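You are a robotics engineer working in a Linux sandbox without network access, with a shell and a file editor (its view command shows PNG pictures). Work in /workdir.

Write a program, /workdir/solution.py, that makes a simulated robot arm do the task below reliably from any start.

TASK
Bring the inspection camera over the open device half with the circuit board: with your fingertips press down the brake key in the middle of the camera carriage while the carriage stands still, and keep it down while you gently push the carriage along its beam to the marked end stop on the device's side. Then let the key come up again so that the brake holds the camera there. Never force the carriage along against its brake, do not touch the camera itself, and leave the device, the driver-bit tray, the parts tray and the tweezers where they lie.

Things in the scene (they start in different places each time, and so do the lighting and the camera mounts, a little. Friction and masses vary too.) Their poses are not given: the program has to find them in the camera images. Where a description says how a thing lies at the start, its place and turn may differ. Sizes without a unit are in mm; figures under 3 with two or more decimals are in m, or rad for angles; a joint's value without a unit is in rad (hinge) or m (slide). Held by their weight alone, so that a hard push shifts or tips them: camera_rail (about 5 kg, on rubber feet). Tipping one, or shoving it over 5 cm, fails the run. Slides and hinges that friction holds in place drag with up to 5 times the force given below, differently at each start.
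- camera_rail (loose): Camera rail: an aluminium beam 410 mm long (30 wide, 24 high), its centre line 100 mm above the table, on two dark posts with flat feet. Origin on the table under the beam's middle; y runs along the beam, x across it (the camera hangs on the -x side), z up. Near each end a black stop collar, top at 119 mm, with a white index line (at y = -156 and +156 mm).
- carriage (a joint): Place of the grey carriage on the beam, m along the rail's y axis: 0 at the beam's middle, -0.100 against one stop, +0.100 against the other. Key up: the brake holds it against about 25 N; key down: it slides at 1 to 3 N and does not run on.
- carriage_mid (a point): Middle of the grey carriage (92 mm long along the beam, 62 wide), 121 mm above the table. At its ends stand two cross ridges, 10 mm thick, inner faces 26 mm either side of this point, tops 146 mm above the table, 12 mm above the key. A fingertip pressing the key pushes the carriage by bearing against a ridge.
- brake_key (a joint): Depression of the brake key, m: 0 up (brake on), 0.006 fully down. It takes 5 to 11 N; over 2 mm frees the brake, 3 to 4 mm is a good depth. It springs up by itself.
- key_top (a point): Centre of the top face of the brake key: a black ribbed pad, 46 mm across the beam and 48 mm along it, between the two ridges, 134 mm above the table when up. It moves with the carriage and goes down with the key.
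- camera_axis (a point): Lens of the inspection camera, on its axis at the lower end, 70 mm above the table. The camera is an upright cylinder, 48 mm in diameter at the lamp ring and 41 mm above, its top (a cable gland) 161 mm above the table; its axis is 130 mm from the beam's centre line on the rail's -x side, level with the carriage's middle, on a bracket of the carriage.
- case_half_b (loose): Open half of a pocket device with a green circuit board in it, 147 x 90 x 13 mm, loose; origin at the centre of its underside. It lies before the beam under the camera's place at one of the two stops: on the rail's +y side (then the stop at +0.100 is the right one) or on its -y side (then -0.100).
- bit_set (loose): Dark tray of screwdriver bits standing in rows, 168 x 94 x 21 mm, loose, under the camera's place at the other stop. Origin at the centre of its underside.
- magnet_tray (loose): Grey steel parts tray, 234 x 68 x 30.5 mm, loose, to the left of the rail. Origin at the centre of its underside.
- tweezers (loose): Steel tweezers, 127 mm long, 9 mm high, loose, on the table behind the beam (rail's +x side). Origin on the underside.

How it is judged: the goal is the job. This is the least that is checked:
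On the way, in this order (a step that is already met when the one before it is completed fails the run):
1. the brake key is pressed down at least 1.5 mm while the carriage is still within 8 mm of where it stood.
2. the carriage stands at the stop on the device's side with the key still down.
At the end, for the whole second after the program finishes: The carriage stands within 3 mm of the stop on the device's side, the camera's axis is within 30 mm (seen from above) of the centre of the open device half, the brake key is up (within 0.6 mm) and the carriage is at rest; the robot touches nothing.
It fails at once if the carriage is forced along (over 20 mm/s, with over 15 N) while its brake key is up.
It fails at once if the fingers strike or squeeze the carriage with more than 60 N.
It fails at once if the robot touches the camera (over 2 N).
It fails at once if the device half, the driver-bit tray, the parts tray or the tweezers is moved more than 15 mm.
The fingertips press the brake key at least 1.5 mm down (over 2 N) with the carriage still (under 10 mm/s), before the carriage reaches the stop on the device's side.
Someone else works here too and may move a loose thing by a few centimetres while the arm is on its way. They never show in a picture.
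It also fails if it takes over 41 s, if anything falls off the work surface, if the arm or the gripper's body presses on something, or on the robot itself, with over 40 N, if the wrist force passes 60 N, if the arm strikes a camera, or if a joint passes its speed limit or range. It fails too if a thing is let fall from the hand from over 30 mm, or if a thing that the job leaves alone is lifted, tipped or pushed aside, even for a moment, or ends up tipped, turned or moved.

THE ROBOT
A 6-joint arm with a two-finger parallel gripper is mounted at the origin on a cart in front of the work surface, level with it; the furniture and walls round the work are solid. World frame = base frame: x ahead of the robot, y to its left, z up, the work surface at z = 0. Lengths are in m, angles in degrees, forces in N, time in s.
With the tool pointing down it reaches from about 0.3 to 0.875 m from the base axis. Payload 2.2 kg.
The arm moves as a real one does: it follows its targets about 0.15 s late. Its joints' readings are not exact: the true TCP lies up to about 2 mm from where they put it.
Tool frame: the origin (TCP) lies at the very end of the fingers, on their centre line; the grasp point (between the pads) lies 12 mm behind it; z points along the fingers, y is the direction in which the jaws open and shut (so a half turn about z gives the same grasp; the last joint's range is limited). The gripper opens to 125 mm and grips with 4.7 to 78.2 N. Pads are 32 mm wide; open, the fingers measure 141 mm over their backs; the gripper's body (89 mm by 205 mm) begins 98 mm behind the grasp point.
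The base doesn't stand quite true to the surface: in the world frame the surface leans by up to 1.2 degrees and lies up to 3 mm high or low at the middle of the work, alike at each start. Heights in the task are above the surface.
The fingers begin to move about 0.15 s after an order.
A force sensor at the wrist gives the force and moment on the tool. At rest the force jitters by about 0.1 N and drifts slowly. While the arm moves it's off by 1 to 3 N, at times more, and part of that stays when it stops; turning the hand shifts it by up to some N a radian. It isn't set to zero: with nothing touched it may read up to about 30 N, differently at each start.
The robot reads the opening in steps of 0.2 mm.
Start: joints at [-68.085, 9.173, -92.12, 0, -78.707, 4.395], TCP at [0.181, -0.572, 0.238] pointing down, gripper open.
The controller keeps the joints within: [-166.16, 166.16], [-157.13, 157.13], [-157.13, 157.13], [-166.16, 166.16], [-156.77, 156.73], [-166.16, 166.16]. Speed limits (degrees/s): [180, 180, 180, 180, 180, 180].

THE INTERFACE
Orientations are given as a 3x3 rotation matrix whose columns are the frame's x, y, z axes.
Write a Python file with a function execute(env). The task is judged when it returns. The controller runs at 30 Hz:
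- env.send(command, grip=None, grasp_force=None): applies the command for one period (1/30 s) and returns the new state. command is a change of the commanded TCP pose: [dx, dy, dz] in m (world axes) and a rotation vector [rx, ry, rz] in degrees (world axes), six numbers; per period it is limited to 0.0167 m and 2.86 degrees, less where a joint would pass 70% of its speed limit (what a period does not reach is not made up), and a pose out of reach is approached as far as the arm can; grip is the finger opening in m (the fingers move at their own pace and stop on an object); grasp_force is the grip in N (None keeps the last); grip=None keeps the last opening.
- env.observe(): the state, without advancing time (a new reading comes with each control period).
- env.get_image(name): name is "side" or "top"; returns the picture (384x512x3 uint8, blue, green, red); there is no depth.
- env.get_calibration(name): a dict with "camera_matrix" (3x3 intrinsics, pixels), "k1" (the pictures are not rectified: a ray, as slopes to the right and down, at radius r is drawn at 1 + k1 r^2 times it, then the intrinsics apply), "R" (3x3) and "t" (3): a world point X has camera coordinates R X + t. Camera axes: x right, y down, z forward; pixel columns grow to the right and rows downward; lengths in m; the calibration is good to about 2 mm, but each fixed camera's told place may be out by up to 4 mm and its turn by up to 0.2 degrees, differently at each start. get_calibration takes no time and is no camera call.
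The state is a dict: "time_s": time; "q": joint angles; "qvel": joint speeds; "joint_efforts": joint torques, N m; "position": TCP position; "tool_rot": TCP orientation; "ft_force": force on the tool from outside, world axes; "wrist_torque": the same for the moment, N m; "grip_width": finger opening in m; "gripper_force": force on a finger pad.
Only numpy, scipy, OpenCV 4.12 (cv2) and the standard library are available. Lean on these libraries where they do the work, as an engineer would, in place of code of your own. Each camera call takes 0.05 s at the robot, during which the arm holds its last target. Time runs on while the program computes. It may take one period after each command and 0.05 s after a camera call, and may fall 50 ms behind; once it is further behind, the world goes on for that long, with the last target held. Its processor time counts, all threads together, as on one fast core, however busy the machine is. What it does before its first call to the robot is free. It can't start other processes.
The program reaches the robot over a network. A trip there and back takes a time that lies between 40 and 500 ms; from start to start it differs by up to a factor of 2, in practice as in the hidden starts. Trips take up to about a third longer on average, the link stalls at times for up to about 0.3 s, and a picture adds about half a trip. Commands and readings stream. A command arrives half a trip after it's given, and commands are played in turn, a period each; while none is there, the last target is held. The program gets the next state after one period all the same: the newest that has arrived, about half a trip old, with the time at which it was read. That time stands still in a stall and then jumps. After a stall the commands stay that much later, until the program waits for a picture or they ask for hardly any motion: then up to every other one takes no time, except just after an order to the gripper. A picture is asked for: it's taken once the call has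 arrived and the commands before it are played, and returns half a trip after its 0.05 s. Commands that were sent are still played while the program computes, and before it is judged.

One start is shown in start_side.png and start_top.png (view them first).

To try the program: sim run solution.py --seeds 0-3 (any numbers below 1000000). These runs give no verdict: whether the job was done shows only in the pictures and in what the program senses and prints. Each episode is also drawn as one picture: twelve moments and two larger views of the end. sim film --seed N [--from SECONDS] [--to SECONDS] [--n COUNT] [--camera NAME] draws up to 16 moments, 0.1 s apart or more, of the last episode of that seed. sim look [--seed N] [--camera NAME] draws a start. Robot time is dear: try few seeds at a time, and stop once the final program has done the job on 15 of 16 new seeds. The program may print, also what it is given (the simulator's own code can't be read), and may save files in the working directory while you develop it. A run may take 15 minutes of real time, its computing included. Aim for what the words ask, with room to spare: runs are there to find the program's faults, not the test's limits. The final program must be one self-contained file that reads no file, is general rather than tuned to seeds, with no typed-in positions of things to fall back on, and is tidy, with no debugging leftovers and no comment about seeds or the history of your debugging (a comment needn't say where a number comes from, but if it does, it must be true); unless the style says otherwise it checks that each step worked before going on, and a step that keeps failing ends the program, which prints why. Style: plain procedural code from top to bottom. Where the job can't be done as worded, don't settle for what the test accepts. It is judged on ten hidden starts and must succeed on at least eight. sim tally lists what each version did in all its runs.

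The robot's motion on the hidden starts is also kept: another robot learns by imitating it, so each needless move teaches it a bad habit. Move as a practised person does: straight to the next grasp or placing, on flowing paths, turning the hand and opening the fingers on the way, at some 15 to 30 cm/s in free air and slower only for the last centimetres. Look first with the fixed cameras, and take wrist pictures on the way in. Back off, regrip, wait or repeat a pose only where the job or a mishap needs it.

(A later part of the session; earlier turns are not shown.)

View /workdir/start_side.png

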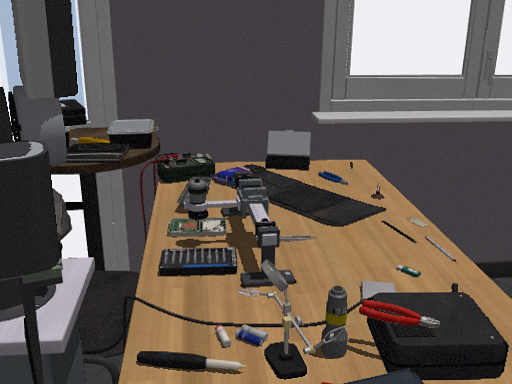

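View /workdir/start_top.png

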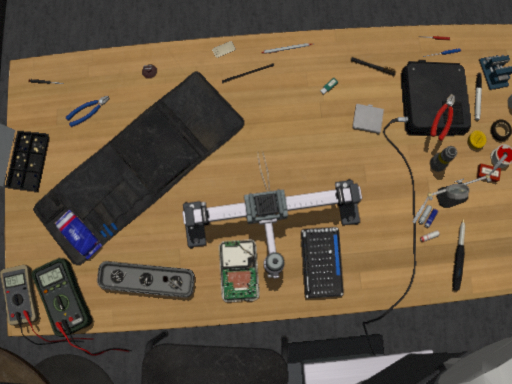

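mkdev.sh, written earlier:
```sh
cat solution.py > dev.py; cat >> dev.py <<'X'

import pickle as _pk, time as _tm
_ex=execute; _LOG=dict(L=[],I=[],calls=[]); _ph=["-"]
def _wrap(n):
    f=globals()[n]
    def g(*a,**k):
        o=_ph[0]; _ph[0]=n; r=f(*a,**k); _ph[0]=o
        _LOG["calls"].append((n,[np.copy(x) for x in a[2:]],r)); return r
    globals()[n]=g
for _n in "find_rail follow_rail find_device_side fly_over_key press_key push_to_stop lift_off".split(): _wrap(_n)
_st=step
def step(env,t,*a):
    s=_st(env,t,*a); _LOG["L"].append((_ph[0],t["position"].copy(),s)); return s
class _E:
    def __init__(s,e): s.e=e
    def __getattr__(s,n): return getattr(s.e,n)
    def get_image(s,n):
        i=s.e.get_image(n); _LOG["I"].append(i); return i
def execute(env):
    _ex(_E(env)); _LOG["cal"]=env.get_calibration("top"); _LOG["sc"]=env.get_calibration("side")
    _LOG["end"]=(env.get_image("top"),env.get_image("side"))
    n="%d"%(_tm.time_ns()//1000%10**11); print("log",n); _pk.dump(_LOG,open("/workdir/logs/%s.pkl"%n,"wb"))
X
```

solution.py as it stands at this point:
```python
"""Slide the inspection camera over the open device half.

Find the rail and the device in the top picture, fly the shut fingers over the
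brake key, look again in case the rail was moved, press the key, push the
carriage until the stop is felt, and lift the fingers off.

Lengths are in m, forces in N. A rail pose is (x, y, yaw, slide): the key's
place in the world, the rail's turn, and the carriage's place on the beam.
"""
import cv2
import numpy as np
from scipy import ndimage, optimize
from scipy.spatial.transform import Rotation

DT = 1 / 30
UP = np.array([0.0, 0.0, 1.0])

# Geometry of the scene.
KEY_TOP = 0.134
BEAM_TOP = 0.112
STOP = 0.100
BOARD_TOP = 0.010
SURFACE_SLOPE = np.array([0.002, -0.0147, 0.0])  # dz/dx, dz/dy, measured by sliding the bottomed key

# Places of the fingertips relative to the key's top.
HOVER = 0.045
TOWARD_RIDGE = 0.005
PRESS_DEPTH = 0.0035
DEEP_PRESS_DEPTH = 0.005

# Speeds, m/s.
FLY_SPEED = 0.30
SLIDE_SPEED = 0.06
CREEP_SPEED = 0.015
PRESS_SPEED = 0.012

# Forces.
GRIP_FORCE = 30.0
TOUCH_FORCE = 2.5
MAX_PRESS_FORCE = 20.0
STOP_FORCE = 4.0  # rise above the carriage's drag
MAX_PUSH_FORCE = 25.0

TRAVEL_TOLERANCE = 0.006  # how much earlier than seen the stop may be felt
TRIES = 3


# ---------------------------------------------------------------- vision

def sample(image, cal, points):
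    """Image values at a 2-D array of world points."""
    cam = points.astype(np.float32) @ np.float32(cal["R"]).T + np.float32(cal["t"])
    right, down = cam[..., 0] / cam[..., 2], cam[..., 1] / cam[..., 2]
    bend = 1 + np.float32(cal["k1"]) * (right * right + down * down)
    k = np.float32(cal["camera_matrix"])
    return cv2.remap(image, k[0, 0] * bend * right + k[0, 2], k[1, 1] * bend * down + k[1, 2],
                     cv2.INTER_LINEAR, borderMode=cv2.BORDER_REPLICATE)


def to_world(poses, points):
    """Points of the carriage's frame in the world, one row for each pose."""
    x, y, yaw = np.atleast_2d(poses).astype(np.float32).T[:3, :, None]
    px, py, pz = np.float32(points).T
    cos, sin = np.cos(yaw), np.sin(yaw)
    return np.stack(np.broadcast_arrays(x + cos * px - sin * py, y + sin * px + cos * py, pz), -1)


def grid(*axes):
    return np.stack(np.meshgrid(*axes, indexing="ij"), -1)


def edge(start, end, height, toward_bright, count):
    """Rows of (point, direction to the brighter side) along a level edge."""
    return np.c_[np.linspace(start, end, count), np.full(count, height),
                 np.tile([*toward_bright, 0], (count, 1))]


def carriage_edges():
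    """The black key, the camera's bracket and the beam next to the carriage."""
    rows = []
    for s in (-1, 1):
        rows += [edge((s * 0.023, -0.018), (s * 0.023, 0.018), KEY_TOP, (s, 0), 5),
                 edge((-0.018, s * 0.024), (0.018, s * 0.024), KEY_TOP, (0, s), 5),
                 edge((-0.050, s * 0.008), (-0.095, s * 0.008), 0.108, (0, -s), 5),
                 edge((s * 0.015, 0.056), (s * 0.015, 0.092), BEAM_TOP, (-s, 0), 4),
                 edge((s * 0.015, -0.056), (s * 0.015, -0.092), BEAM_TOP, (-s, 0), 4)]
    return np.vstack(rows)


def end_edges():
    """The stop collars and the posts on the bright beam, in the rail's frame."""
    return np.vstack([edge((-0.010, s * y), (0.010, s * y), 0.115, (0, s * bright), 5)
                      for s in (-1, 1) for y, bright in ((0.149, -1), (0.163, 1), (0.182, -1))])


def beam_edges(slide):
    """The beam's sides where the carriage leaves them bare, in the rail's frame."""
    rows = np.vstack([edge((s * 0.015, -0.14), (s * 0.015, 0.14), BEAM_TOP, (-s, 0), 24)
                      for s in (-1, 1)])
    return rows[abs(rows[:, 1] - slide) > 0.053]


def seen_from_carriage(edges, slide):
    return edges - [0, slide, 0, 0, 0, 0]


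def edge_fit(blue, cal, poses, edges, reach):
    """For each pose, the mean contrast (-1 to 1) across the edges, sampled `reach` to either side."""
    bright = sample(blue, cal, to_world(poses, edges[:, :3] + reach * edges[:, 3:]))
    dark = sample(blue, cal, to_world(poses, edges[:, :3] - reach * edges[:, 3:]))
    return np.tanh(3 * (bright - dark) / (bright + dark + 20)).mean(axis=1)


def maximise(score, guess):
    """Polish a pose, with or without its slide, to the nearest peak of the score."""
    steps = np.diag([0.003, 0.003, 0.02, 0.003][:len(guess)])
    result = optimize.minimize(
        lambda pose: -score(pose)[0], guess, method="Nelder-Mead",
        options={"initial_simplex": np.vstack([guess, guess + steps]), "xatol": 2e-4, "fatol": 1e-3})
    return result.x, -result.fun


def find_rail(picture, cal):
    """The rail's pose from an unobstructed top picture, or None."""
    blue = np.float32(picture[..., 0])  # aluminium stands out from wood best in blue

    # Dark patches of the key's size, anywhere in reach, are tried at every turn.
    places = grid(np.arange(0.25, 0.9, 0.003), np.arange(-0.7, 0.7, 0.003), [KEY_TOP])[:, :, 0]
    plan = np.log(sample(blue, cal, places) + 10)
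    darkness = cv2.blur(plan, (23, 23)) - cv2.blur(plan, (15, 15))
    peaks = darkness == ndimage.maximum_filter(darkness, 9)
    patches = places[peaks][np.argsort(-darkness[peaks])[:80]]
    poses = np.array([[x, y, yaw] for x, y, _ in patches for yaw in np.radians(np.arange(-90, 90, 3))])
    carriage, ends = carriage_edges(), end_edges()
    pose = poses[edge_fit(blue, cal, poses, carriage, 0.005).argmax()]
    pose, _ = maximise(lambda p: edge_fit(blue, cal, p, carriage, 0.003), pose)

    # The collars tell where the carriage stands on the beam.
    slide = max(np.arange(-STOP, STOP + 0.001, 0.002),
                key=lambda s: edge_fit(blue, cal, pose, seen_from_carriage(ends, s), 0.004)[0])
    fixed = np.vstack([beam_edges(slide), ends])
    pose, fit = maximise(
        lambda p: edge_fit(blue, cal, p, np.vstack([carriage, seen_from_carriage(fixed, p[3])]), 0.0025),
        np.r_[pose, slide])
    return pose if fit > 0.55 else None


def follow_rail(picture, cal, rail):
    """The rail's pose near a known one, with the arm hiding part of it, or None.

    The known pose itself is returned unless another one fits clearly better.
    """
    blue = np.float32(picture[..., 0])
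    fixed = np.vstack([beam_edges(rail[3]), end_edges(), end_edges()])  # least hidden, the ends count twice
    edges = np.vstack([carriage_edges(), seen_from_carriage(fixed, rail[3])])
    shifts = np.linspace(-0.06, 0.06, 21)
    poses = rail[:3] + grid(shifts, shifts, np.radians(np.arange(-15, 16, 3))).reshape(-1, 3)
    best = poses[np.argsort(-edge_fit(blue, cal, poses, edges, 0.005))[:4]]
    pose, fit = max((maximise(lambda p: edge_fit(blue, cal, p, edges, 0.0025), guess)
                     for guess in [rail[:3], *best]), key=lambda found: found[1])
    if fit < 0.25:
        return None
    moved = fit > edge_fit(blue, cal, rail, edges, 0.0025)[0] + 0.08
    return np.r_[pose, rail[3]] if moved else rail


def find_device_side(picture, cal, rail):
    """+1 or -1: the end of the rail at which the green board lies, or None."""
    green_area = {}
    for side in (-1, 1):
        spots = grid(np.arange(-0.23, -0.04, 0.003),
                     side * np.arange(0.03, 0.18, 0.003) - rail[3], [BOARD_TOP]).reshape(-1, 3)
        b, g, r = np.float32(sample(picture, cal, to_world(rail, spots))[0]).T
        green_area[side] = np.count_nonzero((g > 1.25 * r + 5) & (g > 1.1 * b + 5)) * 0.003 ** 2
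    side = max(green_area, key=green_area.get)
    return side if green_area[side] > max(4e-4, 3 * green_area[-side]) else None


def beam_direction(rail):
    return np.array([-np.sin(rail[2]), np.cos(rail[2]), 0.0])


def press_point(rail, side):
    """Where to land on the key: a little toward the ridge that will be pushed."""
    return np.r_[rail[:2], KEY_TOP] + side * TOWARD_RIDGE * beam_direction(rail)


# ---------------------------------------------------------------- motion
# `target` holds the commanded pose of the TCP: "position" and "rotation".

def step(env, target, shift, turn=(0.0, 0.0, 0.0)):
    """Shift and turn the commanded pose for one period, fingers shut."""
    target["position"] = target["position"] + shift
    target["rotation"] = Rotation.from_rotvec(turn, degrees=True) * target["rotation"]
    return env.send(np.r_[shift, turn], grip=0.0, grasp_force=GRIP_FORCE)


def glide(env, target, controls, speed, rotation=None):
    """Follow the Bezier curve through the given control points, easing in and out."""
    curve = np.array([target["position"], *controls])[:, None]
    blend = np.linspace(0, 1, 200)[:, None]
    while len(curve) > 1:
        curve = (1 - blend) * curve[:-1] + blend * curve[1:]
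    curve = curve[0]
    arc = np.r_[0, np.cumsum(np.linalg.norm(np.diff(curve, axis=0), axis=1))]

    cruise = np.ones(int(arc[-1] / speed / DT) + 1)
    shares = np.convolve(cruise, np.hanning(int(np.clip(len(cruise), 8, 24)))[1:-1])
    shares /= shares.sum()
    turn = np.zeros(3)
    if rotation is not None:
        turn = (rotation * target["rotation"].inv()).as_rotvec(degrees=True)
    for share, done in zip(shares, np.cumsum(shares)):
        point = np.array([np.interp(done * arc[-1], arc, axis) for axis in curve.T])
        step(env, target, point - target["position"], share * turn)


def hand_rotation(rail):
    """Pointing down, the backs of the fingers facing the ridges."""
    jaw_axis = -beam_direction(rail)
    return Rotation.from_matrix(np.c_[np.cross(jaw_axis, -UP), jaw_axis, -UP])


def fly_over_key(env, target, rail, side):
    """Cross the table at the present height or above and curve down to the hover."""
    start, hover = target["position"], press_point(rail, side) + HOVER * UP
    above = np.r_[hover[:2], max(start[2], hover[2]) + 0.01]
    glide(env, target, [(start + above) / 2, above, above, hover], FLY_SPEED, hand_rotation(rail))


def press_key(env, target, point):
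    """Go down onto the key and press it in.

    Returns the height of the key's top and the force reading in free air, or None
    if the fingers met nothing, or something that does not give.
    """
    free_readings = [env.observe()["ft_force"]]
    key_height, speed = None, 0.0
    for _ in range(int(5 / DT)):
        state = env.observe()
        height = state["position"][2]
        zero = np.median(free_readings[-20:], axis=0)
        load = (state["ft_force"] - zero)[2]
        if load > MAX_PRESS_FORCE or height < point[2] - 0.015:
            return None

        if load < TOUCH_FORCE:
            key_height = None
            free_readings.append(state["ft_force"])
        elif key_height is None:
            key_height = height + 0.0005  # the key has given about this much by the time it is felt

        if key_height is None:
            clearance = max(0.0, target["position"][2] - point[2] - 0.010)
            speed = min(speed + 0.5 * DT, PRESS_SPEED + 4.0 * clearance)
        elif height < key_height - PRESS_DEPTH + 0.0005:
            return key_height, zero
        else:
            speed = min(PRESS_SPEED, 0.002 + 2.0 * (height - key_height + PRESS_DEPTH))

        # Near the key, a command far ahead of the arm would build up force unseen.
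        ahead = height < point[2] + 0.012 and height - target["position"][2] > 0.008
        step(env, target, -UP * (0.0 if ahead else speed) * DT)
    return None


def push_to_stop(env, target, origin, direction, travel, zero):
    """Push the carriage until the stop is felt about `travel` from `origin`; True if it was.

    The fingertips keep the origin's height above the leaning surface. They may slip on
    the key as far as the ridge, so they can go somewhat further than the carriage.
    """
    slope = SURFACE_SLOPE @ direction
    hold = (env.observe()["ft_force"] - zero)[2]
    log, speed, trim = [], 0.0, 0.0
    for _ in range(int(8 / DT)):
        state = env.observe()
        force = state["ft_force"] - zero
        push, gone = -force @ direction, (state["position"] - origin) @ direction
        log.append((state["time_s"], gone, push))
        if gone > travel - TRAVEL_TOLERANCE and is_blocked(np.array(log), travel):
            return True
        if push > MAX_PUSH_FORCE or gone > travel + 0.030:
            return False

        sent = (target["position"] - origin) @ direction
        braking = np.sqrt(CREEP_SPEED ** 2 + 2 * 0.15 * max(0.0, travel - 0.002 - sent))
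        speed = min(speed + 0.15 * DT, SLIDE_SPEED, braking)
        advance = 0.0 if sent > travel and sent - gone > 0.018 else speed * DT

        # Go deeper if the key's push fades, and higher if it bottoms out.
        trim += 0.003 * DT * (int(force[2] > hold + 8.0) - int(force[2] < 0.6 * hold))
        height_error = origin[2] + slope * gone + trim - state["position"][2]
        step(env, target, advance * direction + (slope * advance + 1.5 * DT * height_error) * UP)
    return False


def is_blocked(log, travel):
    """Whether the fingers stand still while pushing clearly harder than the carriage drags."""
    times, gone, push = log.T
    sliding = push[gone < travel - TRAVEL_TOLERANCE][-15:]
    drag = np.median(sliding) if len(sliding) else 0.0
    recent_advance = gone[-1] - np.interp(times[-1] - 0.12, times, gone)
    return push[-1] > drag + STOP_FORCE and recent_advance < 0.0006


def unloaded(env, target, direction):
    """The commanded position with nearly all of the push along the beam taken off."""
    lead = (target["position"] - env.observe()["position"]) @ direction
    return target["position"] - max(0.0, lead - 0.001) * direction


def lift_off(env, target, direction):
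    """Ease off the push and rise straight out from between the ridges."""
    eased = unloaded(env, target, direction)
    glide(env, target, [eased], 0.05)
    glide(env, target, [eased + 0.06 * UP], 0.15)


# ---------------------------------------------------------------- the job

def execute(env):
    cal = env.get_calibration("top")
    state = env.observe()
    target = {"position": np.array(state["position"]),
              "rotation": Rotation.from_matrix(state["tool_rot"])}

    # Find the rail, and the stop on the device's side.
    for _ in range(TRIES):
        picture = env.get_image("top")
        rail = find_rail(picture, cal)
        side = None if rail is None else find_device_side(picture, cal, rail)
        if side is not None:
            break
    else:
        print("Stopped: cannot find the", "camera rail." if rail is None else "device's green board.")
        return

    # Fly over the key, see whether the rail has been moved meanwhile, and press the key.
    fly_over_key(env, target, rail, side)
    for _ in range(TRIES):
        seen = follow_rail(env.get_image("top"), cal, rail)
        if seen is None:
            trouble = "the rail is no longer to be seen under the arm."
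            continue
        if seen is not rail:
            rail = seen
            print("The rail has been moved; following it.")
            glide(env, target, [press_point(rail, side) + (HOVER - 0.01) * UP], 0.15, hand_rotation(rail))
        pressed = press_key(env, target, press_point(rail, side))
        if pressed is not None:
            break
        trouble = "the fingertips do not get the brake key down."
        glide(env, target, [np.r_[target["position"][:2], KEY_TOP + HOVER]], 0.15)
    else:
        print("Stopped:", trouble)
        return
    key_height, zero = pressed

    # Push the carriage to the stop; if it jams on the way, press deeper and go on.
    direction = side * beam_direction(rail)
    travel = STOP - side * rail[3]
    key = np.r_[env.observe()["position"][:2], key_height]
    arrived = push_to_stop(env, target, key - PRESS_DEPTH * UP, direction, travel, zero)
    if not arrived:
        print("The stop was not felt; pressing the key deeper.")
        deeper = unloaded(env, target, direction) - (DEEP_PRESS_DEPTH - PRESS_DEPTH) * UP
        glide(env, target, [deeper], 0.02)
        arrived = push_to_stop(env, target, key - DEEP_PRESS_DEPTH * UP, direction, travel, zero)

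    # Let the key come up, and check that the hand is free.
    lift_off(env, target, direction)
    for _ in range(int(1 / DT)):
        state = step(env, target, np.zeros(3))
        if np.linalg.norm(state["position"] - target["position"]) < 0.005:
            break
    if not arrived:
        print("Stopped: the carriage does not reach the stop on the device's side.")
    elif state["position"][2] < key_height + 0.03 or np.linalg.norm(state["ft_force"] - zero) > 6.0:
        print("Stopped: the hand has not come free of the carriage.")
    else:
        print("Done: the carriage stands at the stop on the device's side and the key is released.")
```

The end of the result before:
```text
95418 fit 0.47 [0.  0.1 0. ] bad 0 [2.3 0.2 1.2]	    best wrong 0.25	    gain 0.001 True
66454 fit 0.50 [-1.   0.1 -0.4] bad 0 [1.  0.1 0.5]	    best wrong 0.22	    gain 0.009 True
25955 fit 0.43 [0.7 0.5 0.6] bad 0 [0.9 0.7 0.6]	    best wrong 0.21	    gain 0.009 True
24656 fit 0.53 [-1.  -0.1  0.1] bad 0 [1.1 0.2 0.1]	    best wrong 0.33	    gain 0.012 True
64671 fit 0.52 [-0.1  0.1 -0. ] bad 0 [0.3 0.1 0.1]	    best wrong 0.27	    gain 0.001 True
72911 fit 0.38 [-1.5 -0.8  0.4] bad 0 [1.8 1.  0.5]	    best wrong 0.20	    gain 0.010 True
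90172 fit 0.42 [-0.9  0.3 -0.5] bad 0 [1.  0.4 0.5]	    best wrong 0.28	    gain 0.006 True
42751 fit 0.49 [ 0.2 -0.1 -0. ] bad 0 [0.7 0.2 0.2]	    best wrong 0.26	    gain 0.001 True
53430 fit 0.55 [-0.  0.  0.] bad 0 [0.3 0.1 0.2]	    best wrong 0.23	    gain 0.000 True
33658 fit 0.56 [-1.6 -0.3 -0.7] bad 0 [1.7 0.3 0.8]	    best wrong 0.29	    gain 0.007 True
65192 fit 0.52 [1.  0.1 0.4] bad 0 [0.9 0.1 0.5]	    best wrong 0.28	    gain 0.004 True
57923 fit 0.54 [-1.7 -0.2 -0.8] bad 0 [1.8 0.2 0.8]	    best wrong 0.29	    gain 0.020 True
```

```bash
cd /workdir; python3 - <<'E'
s=open("solution.py").read()
a=s.index("        if load > MAX_PRESS_FORCE"); b=s.index("        if key_height is None:\n            clearance")
s=s[:a]+'''        near_key = height < point[2] + 0.012
        if load > (MAX_PRESS_FORCE if near_key else BUMP_FORCE) or height < point[2] - 0.015:
            return None

        if load < TOUCH_FORCE or not near_key:
            key_height = None
            free_readings.append(state["ft_force"])
        elif key_height is None:
            key_height = height + 0.0005  # the key has given about this much by the time it is felt
        else:
            key_height = min(key_height, height + load / MIN_KEY_STIFFNESS)  # no depth without load

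'''+s[b:]
s=s.replace("ahead = height < point[2] + 0.012 and","ahead = near_key and")
s=s.replace("MAX_PRESS_FORCE = 20.0\n","BUMP_FORCE = 7.0\nMAX_PRESS_FORCE = 20.0\n").replace("MAX_PUSH_FORCE = 25.0\n","MAX_PUSH_FORCE = 25.0\nMIN_KEY_STIFFNESS = 2000.0  # N/m\n")
open("solution.py","w").write(s)
E
sh mkdev.sh
cp dev.py fA.py; cat >> fA.py <<'E'
_fr=find_rail
def find_rail(p,c): return _fr(p,c)+[.025,-.025,.1,0]
E
cp dev.py fB.py; cat >> fB.py <<'E'
_fr=find_rail; _fo=follow_rail; _n=[0]
def find_rail(p,c):
    r=_fr(p,c); r[:2]+=beam_direction(r)[:2]*.03; return r
def follow_rail(p,c,r):
    _n[0]+=1; return r if _n[0]==1 else _fo(p,c,r)
E
cp dev.py fC.py; echo "STOP_FORCE=11" >> fC.py
for x in A:12 B:13 C:14; do sim run f${x%:*}.py --seeds ${x#*:} | grep -v printed; done; python3 an.py 3; python3 an.py 1 all | tail -32;  python3 an.py 3 >/dev/null
```

View /workdir/o.png

```text
seed 12: ran (11.24 s, 0.05 s of it while the program computed)
  peaks (forces smoothed over 0.04 s; joint_speed as a share of its limit): {'wrist_N': 15.12, 'joint_speed': 0.22}
    The rail has been moved; following it.
    Done: the carriage stands at the stop on the device's side and the key is released.
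    log 26215928968
seed 12 drawn, picture: /workdir/pics/film_27_12.png
1 run
seed 13: ran (12.57 s)
  peaks (forces smoothed over 0.04 s; joint_speed as a share of its limit): {'wrist_N': 20.78, 'joint_speed': 0.23}
    The rail has been moved; following it.
    Done: the carriage stands at the stop on the device's side and the key is released.
    log 26238394564
seed 13 drawn, picture: /workdir/pics/film_28_13.png
1 run
seed 14: ran (11.7 s)
  peaks (forces smoothed over 0.04 s; joint_speed as a share of its limit): {'wrist_N': 19.69, 'joint_speed': 0.23}
    Done: the carriage stands at the stop on the device's side and the key is released.
    log 26261274050
seed 14 drawn, picture: /workdir/pics/film_29_14.png
1 run
28968 key [555.5 202.5] yaw 17 moved [ 0.4  0.3 -0. ] h-plane 5.8 T 78 over 0.6 dep 3.1..4.6 Fz 9.3..11.5 drag 3.6 pk 11.2 back -0.2 lat 3.9 True t 9.7
94564 key [555.5 167.4] yaw 18 moved [  9.  -28.7  -0.1] h-plane 5.2 T 95 over 0.1 dep 3.2..5.2 Fz 9.7..11.0 drag 2.8 pk 11.0 back 0.0 lat 3.4 True t 11.0
74050 key [547.7 194.2] yaw 34 moved [0. 0. 0.] h-plane 5.7 T 78 over 9.4 dep 3.1..4.5 Fz 8.9..10.9 drag 1.7 pk 18.1 back -0.2 lat 3.3 True t 10.1
   push_t 6.92 [53.2  0.8 -2.3] [38.6  0.1 -0.8] [-1.8 -2.4 10. ]
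   push_t 7.02 [59.2  0.8 -2.4] [44.1  0.1 -0.8] [-1.2 -2.7 10.6]
   push_t 7.12 [65.2  0.8 -2.4] [50.6  0.1 -0.8] [-1.7 -2.8 10.2]
   push_t 7.22 [70.6  0.8 -2.5] [56.6  0.1 -0.9] [-1.5 -2.3 10.6]
   push_t 7.32 [74.4  0.8 -2.5] [62.1  0.2 -0.9] [-0.8 -2.6 10.6]
   push_t 7.42 [76.5  0.8 -2.5] [68.1  0.2 -0.9] [-1.7 -2.7 10.4]
   push_t 7.53 [78.   0.8 -2.5] [72.2  0.1 -1. ] [-1.1 -2.6 10.2]
   push_t 7.62 [79.5  0.8 -2.6] [74.7  0.1 -1. ] [-0.8 -2.6 10.4]
   push_t 7.72 [81.   0.8 -2.6] [76.4  0.2 -1. ] [-1.6 -2.1  9.8]
   push_t 7.83 [82.5  0.8 -2.6] [77.9  0.2 -1.1] [-1.4 -2.1 10.3]
   push_t 7.92 [84.   0.8 -2.6] [78.9  0.2 -1. ] [-2.8 -2.2 10.4]
   push_t 8.03 [85.5  0.8 -2.6] [79.   0.2 -1. ] [-5.3 -2.1 10.2]
   push_t 8.12 [87.   0.8 -2.7] [79.2  0.2 -0.9] [-7.7 -2.2 10. ]
   push_t 8.22 [88.5  0.8 -2.7] [80.   0.4 -0.8] [-7.9 -1.7  9.6]
   push_t 8.32 [90.   0.8 -2.8] [81.6  0.8 -0.8] [-7.8 -1.4  9.7]
   push_t 8.43 [91.5  0.8 -2.8] [83.2  1.  -0.8] [-7.6 -1.5  9.7]
   push_t 8.53 [93.   0.8 -2.9] [84.7  1.3 -0.8] [-8.  -0.7  9.4]
   push_t 8.62 [94.5  0.8 -3. ] [86.1  1.4 -0.8] [-7.8 -0.7  9.3]
   push_t 8.72 [96.   0.8 -3.1] [87.3  1.6 -0.8] [-9.5 -0.3  8.9]
   push_t 8.82 [97.5  0.8 -3.1] [87.4  1.6 -0.8] [-11.8  -0.4   8.9]
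   lift_o 8.93 [97.5  0.8 -3.2] [87.4  1.6 -0.8] [-14.9  -0.4   8.4]
   lift_o 9.03 [94.   0.8 -3.2] [87.4  1.6 -0.7] [-17.3  -0.2   8. ]
   lift_o 9.12 [89.6  0.8 -3.2] [87.4  1.6 -0.8] [-17.8  -0.3   8.2]
   lift_o 9.22 [88.4  0.8 -3.2] [87.4  1.6 -0.7] [-14.1  -0.    8.9]
   lift_o 9.32 [88.4  0.8 -2.2] [87.3  1.6 -0.8] [-7.5 -0.1 10.2]
   lift_o 9.43 [88.4  0.8  3.6] [87.2  1.5 -1.1] [-4.1  0.3 10.1]
   lift_o 9.52 [88.4  0.8 15.4] [87.2  1.5 -0.9] [-3.5  0.4  8.9]
   lift_o 9.62 [88.4  0.8 29.1] [87.5  0.9  2.7] [-3.5  3.2 -3.3]
   lift_o 9.72 [88.4  0.8 42.7] [88.  -3.  10.8] [-4.2 -0.  -4.7]
   lift_o 9.82 [88.4  0.8 52.8] [90.5 -0.7 26.5] [ 1.3  1.1 -0.3]
   lift_o 9.93 [88.4  0.8 56.5] [89.8  1.  41.1] [0.5 0.1 0.4]
   - 10.03 [88.4  0.8 56.8] [89.6  0.8 50.9] [-0.3 -0.3  0.2]
```

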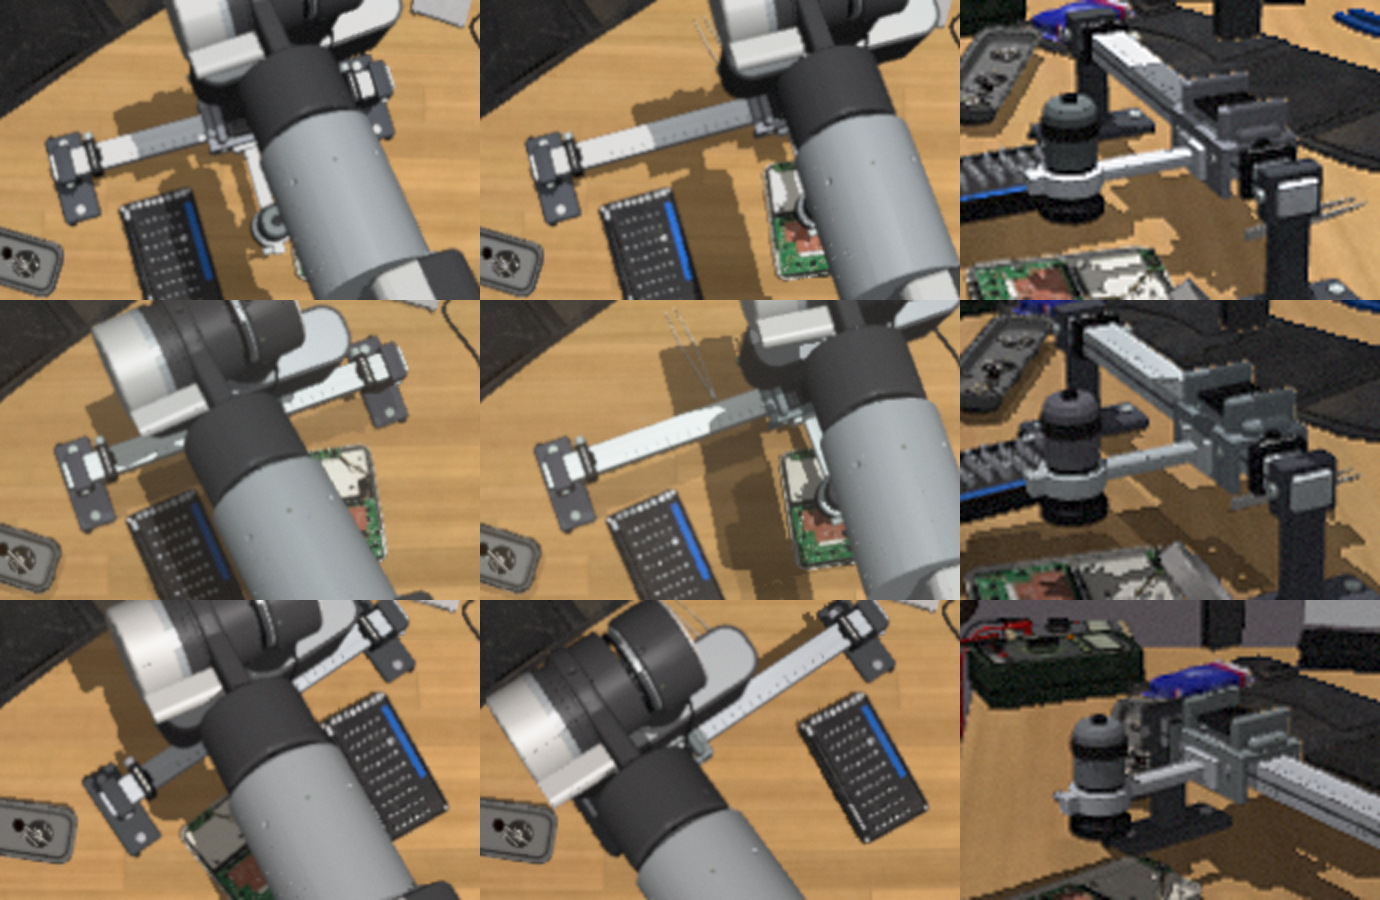

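```bash
cd /workdir; python3 - <<'E'
s=open("solution.py").read()
s=s.replace('''    # Let the key come up, and''','''    pushed = (env.observe()["position"] - key) @ direction

    # Let the key come up, and''').replace("travel, zero)\n\n    pushed","travel, zero)\n    pushed")
s=s.replace('''print("Done: the carriage stands at the stop on the device's side and the key is released.")''','''print(f"Done: stop felt after {pushed * 1000:.0f} mm (seen {travel * 1000:.0f} mm away), key released.")''')
open("solution.py","w").write(s)
E
sim run solution.py --seeds 100-107 | grep -v printed;  sim run solution.py --seeds 108-115 | grep -v printed
python3 - <<'E'
import cv2,glob,numpy as np
T=[cv2.imread(glob.glob(f"/workdir/pics/film_*_{s}.png")[0]) for s in range(100,116)]
for k in (0,1):
    C=[cv2.resize(np.hstack([t[760:1060,190:560],t[800:1100,760:1100]]),None,fx=1.3,fy=1.3) for t in T[8*k:8*k+8]]
    cv2.imwrite(f"/workdir/e{k}.png",np.vstack([np.hstack(C[i:i+2]) for i in range(0,8,2)]))
E
```

View /workdir/e0.png

View /workdir/e1.png

```text
seed 100: ran (10.46 s)
  peaks (forces smoothed over 0.04 s; joint_speed as a share of its limit): {'wrist_N': 13.32, 'joint_speed': 0.22}
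    Done: stop felt after 93 mm (seen 92 mm away), key released.
seed 101: ran (10.64 s, 0.05 s of it while the program computed)
  peaks (forces smoothed over 0.04 s; joint_speed as a share of its limit): {'wrist_N': 14.54, 'joint_speed': 0.22}
    Done: stop felt after 58 mm (seen 57 mm away), key released.
seed 102: ran (10.96 s)
  peaks (forces smoothed over 0.04 s; joint_speed as a share of its limit): {'wrist_N': 14.91, 'joint_speed': 0.21}
    Done: stop felt after 129 mm (seen 130 mm away), key released.
seed 103: ran (10.73 s)
  peaks (forces smoothed over 0.04 s; joint_speed as a share of its limit): {'wrist_N': 13.56, 'joint_speed': 0.22}
    Done: stop felt after 59 mm (seen 58 mm away), key released.
seed 104: ran (10.73 s, 0.06 s of it while the program computed)
  peaks (forces smoothed over 0.04 s; joint_speed as a share of its limit): {'wrist_N': 13.51, 'joint_speed': 0.25}
    Done: stop felt after 71 mm (seen 70 mm away), key released.
seed 105: ran (10.55 s, 0.05 s of it while the program computed)
  peaks (forces smoothed over 0.04 s; joint_speed as a share of its limit): {'wrist_N': 14.88, 'joint_speed': 0.23}
    Done: stop felt after 79 mm (seen 79 mm away), key released.
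seed 106: ran (11.29 s)
  peaks (forces smoothed over 0.04 s; joint_speed as a share of its limit): {'wrist_N': 14.05, 'joint_speed': 0.22}
    Done: stop felt after 132 mm (seen 131 mm away), key released.
seed 107: ran (10.35 s, 0.05 s of it while the program computed)
  peaks (forces smoothed over 0.04 s; joint_speed as a share of its limit): {'wrist_N': 13.44, 'joint_speed': 0.22}
    Done: stop felt after 56 mm (seen 54 mm away), key released.
seed 100 drawn, picture: /workdir/pics/film_37_100.png
seed 101 drawn, picture: /workdir/pics/film_37_101.png
seed 102 drawn, picture: /workdir/pics/film_37_102.png
seed 103 drawn, picture: /workdir/pics/film_37_103.png
seed 104 drawn, picture: /workdir/pics/film_37_104.png
seed 105 drawn, picture: /workdir/pics/film_37_105.png
seed 106 drawn, picture: /workdir/pics/film_37_106.png
seed 107 drawn, picture: /workdir/pics/film_37_107.png
8 run
seed 108: ran (9.63 s, 0.06 s of it while the program computed)
  peaks (forces smoothed over 0.04 s; joint_speed as a share of its limit): {'wrist_N': 15.06, 'joint_speed': 0.21}
    Done: stop felt after 66 mm (seen 68 mm away), key released.
seed 109: ran (11.89 s, 0.05 s of it while the program computed)
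  peaks (forces smoothed over 0.04 s; joint_speed as a share of its limit): {'wrist_N': 15.46, 'joint_speed': 0.23}
    Done: stop felt after 138 mm (seen 137 mm away), key released.
seed 110: ran (10.99 s, 0.05 s of it while the program computed)
  peaks (forces smoothed over 0.04 s; joint_speed as a share of its limit): {'wrist_N': 15.3, 'joint_speed': 0.23}
    Done: stop felt after 88 mm (seen 86 mm away), key released.
seed 111: ran (11.21 s, 0.05 s of it while the program computed)
  peaks (forces smoothed over 0.04 s; joint_speed as a share of its limit): {'wrist_N': 13.71, 'joint_speed': 0.25}
    Done: stop felt after 108 mm (seen 107 mm away), key released.
seed 112: ran (10.78 s, 0.06 s of it while the program computed)
  peaks (forces smoothed over 0.04 s; joint_speed as a share of its limit): {'wrist_N': 14.17, 'joint_speed': 0.24}
    Done: stop felt after 74 mm (seen 72 mm away), key released.
seed 113: ran (9.86 s)
  peaks (forces smoothed over 0.04 s; joint_speed as a share of its limit): {'wrist_N': 14.1, 'joint_speed': 0.22}
    Done: stop felt after 69 mm (seen 69 mm away), key released.
seed 114: ran (11.28 s)
  peaks (forces smoothed over 0.04 s; joint_speed as a share of its limit): {'wrist_N': 14.45, 'joint_speed': 0.23}
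    Done: stop felt after 131 mm (seen 130 mm away), key released.
seed 115: ran (9.72 s)
  peaks (forces smoothed over 0.04 s; joint_speed as a share of its limit): {'wrist_N': 14.29, 'joint_speed': 0.2}
    Done: stop felt after 67 mm (seen 68 mm away), key released.
seed 108 drawn, picture: /workdir/pics/film_45_108.png
seed 109 drawn, picture: /workdir/pics/film_45_109.png
seed 110 drawn, picture: /workdir/pics/film_45_110.png
seed 111 drawn, picture: /workdir/pics/film_45_111.png
seed 112 drawn, picture: /workdir/pics/film_45_112.png
seed 113 drawn, picture: /workdir/pics/film_45_113.png
seed 114 drawn, picture: /workdir/pics/film_45_114.png
seed 115 drawn, picture: /workdir/pics/film_45_115.png
8 run
```

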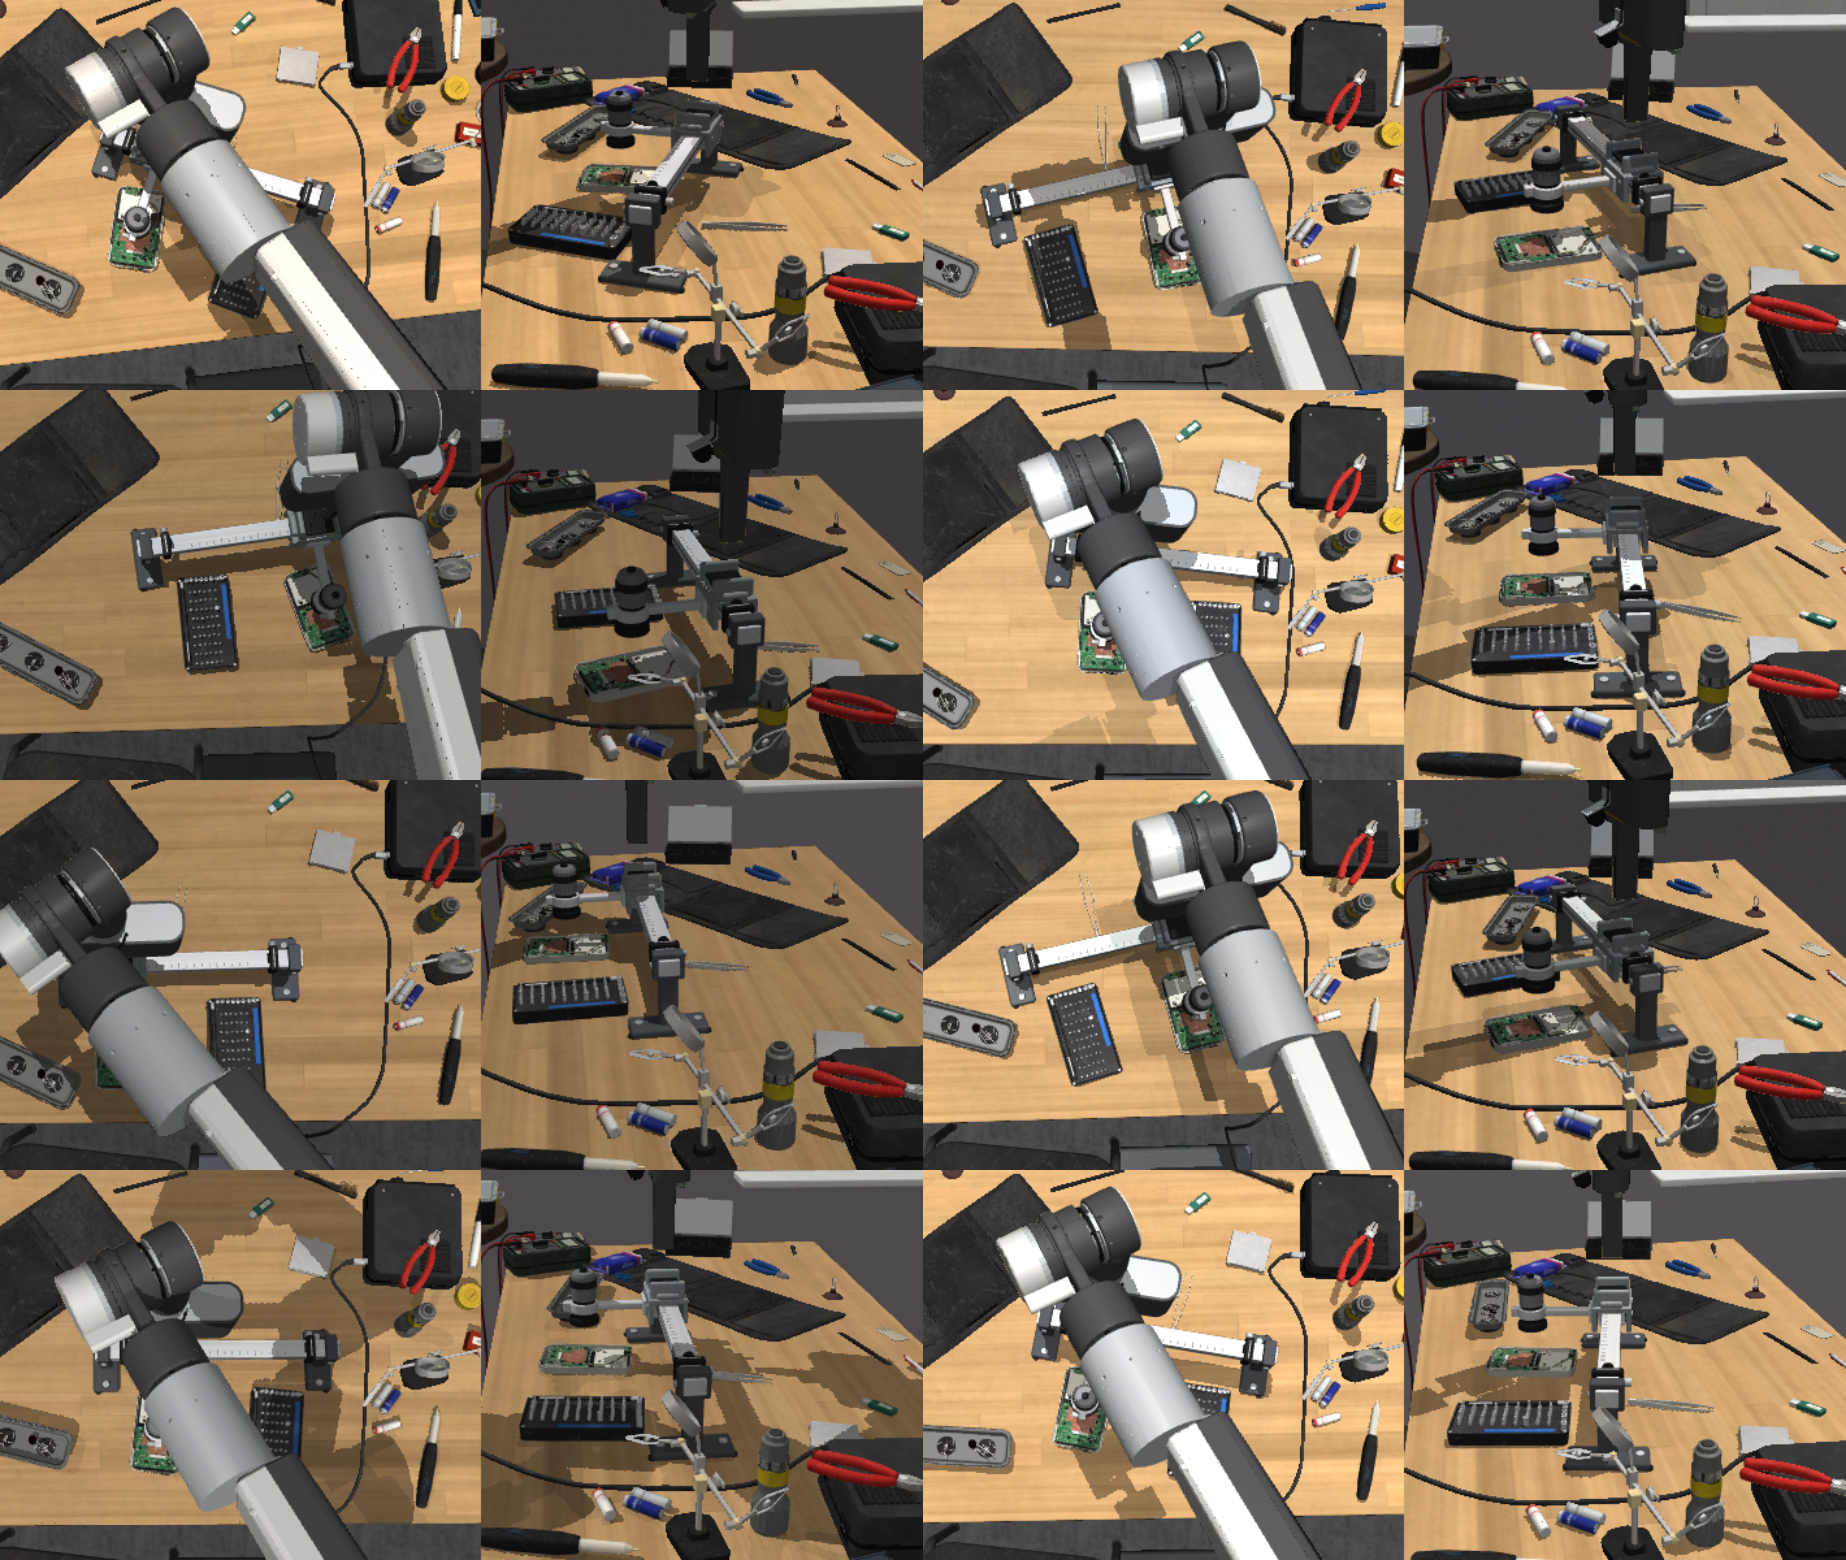

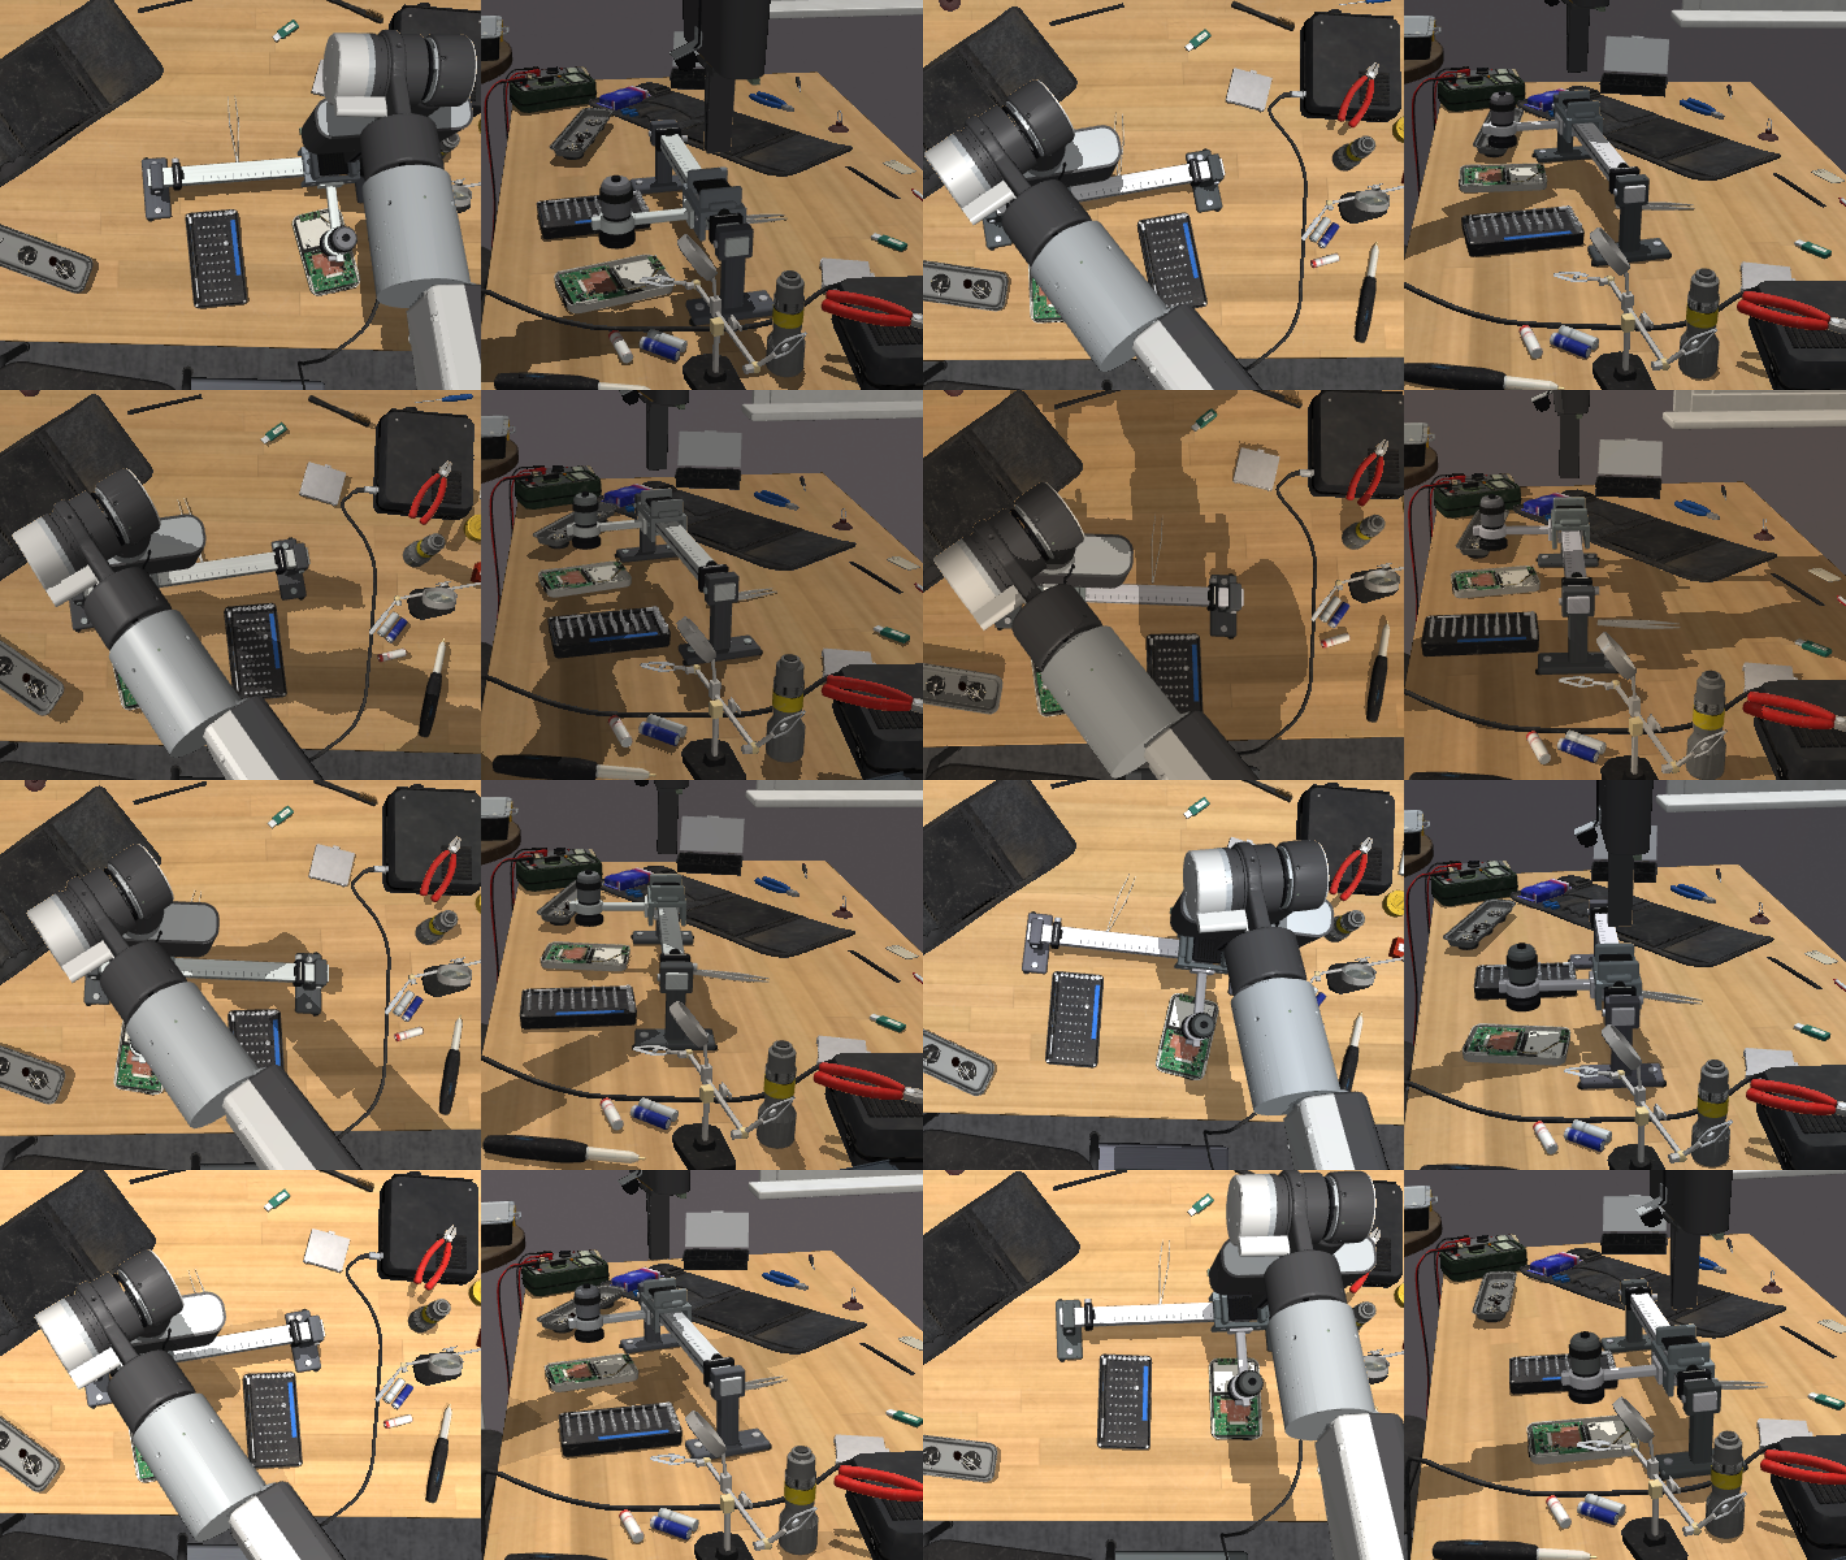

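```bash
cd /workdir; sim tally solution.py | tail -20; mkdir -p scratch; mv f[ABC].py dev.py probe*.py grab.py t[123].py an.py show.py vis.py ortho.py mkdev.sh o.png o4.png z*.png e[01].png data logs probe scratch/; sed -n '/^def follow_rail/,/^def find_dev/p;/^def press_key/,/^def push/p;/^def execute/,$p' solution.py; ls
```

```text
version 1, grab.py: 12 runs, on seeds 0-11; peak wrist force 0 N, highest fall 0 mm, largest shift of a thing to be left alone 0 mm
version 2, probe.py: 2 runs, on seeds 1,7; peak wrist force 40 N, highest fall 0 mm, largest shift of a thing to be left alone 0 mm
version 3, dev.py: 4 runs, on seeds 0-3; peak wrist force 16 N, highest fall 0 mm, largest shift of a thing to be left alone 0 mm
version 4, dev.py: 8 runs, on seeds 4-11; peak wrist force 17 N, highest fall 0 mm, largest shift of a thing to be left alone 0 mm
version 5, fA.py: 1 runs, on seeds 12; peak wrist force 15 N, highest fall 0 mm, largest shift of a thing to be left alone 0 mm
version 6, fB.py: 1 runs, on seeds 13; peak wrist force 21 N, highest fall 0 mm, largest shift of a thing to be left alone 0 mm
version 7, fC.py: 1 runs, on seeds 14; peak wrist force 20 N, highest fall 0 mm, largest shift of a thing to be left alone 0 mm
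version 8, solution.py as it stands: 16 runs, on seeds 100-115; peak wrist force 16 N, highest fall 0 mm, largest shift of a thing to be left alone 0 mm
def follow_rail(picture, cal, rail):
    """The rail's pose near a known one, with the arm hiding part of it, or None.

    The known pose itself is returned unless another one fits clearly better.
    """
    blue = np.float32(picture[..., 0])
    fixed = np.vstack([beam_edges(rail[3]), end_edges(), end_edges()])  # least hidden, the ends count twice
    edges = np.vstack([carriage_edges(), seen_from_carriage(fixed, rail[3])])
    shifts = np.linspace(-0.06, 0.06, 21)
    poses = rail[:3] + grid(shifts, shifts, np.radians(np.arange(-15, 16, 3))).reshape(-1, 3)
    best = poses[np.argsort(-edge_fit(blue, cal, poses, edges, 0.005))[:4]]
    pose, fit = max((maximise(lambda p: edge_fit(blue, cal, p, edges, 0.0025), guess)
                     for guess in [rail[:3], *best]), key=lambda found: found[1])
    if fit < 0.25:
        return None
    moved = fit > edge_fit(blue, cal, rail, edges, 0.0025)[0] + 0.08
    return np.r_[pose, rail[3]] if moved else rail


def find_device_side(picture, cal, rail):
def press_key(env, target, point):
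    """Go down onto the key and press it in.

    Returns the height of the key's top and the force reading in free air, or None
    if the fingers met nothing, or something that does not give.
    """
    free_readings = [env.observe()["ft_force"]]
    key_height, speed = None, 0.0
    for _ in range(int(5 / DT)):
        state = env.observe()
        height = state["position"][2]
        zero = np.median(free_readings[-20:], axis=0)
        load = (state["ft_force"] - zero)[2]
        near_key = height < point[2] + 0.012
        if load > (MAX_PRESS_FORCE if near_key else BUMP_FORCE) or height < point[2] - 0.015:
            return None

        if load < TOUCH_FORCE or not near_key:
            key_height = None
            free_readings.append(state["ft_force"])
        elif key_height is None:
            key_height = height + 0.0005  # the key has given about this much by the time it is felt
        else:
            key_height = min(key_height, height + load / MIN_KEY_STIFFNESS)  # no depth without load

        if key_height is None:
            clearance = max(0.0, target["position"][2] - point[2] - 0.010)
            speed = min(speed + 0.5 * DT, PRESS_SPEED + 4.0 * clearance)
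        elif height < key_height - PRESS_DEPTH + 0.0005:
            return key_height, zero
        else:
            speed = min(PRESS_SPEED, 0.002 + 2.0 * (height - key_height + PRESS_DEPTH))

        # Near the key, a command far ahead of the arm would build up force unseen.
        ahead = near_key and height - target["position"][2] > 0.008
        step(env, target, -UP * (0.0 if ahead else speed) * DT)
    return None


def push_to_stop(env, target, origin, direction, travel, zero):
def execute(env):
    cal = env.get_calibration("top")
    state = env.observe()
    target = {"position": np.array(state["position"]),
              "rotation": Rotation.from_matrix(state["tool_rot"])}

    # Find the rail, and the stop on the device's side.
    for _ in range(TRIES):
        picture = env.get_image("top")
        rail = find_rail(picture, cal)
        side = None if rail is None else find_device_side(picture, cal, rail)
        if side is not None:
            break
    else:
        print("Stopped: cannot find the", "camera rail." if rail is None else "device's green board.")
        return

    # Fly over the key, see whether the rail has been moved meanwhile, and press the key.
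    fly_over_key(env, target, rail, side)
    for _ in range(TRIES):
        seen = follow_rail(env.get_image("top"), cal, rail)
        if seen is None:
            trouble = "the rail is no longer to be seen under the arm."
            continue
        if seen is not rail:
            rail = seen
            print("The rail has been moved; following it.")
            glide(env, target, [press_point(rail, side) + (HOVER - 0.01) * UP], 0.15, hand_rotation(rail))
        pressed = press_key(env, target, press_point(rail, side))
        if pressed is not None:
            break
        trouble = "the fingertips do not get the brake key down."
        glide(env, target, [np.r_[target["position"][:2], KEY_TOP + HOVER]], 0.15)
    else:
        print("Stopped:", trouble)
        return
    key_height, zero = pressed

    # Push the carriage to the stop; if it jams on the way, press deeper and go on.
    direction = side * beam_direction(rail)
    travel = STOP - side * rail[3]
    key = np.r_[env.observe()["position"][:2], key_height]
    arrived = push_to_stop(env, target, key - PRESS_DEPTH * UP, direction, travel, zero)
    if not arrived:
        print("The stop was not felt; pressing the key deeper.")
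        deeper = unloaded(env, target, direction) - (DEEP_PRESS_DEPTH - PRESS_DEPTH) * UP
        glide(env, target, [deeper], 0.02)
        arrived = push_to_stop(env, target, key - DEEP_PRESS_DEPTH * UP, direction, travel, zero)
    pushed = (env.observe()["position"] - key) @ direction

    # Let the key come up, and check that the hand is free.
    lift_off(env, target, direction)
    for _ in range(int(1 / DT)):
        state = step(env, target, np.zeros(3))
        if np.linalg.norm(state["position"] - target["position"]) < 0.005:
            break
    if not arrived:
        print("Stopped: the carriage does not reach the stop on the device's side.")
    elif state["position"][2] < key_height + 0.03 or np.linalg.norm(state["ft_force"] - zero) > 6.0:
        print("Stopped: the hand has not come free of the carriage.")
    else:
        print(f"Done: stop felt after {pushed * 1000:.0f} mm (seen {travel * 1000:.0f} mm away), key released.")
pics
scratch
solution.py
start_side.png
start_top.png
```

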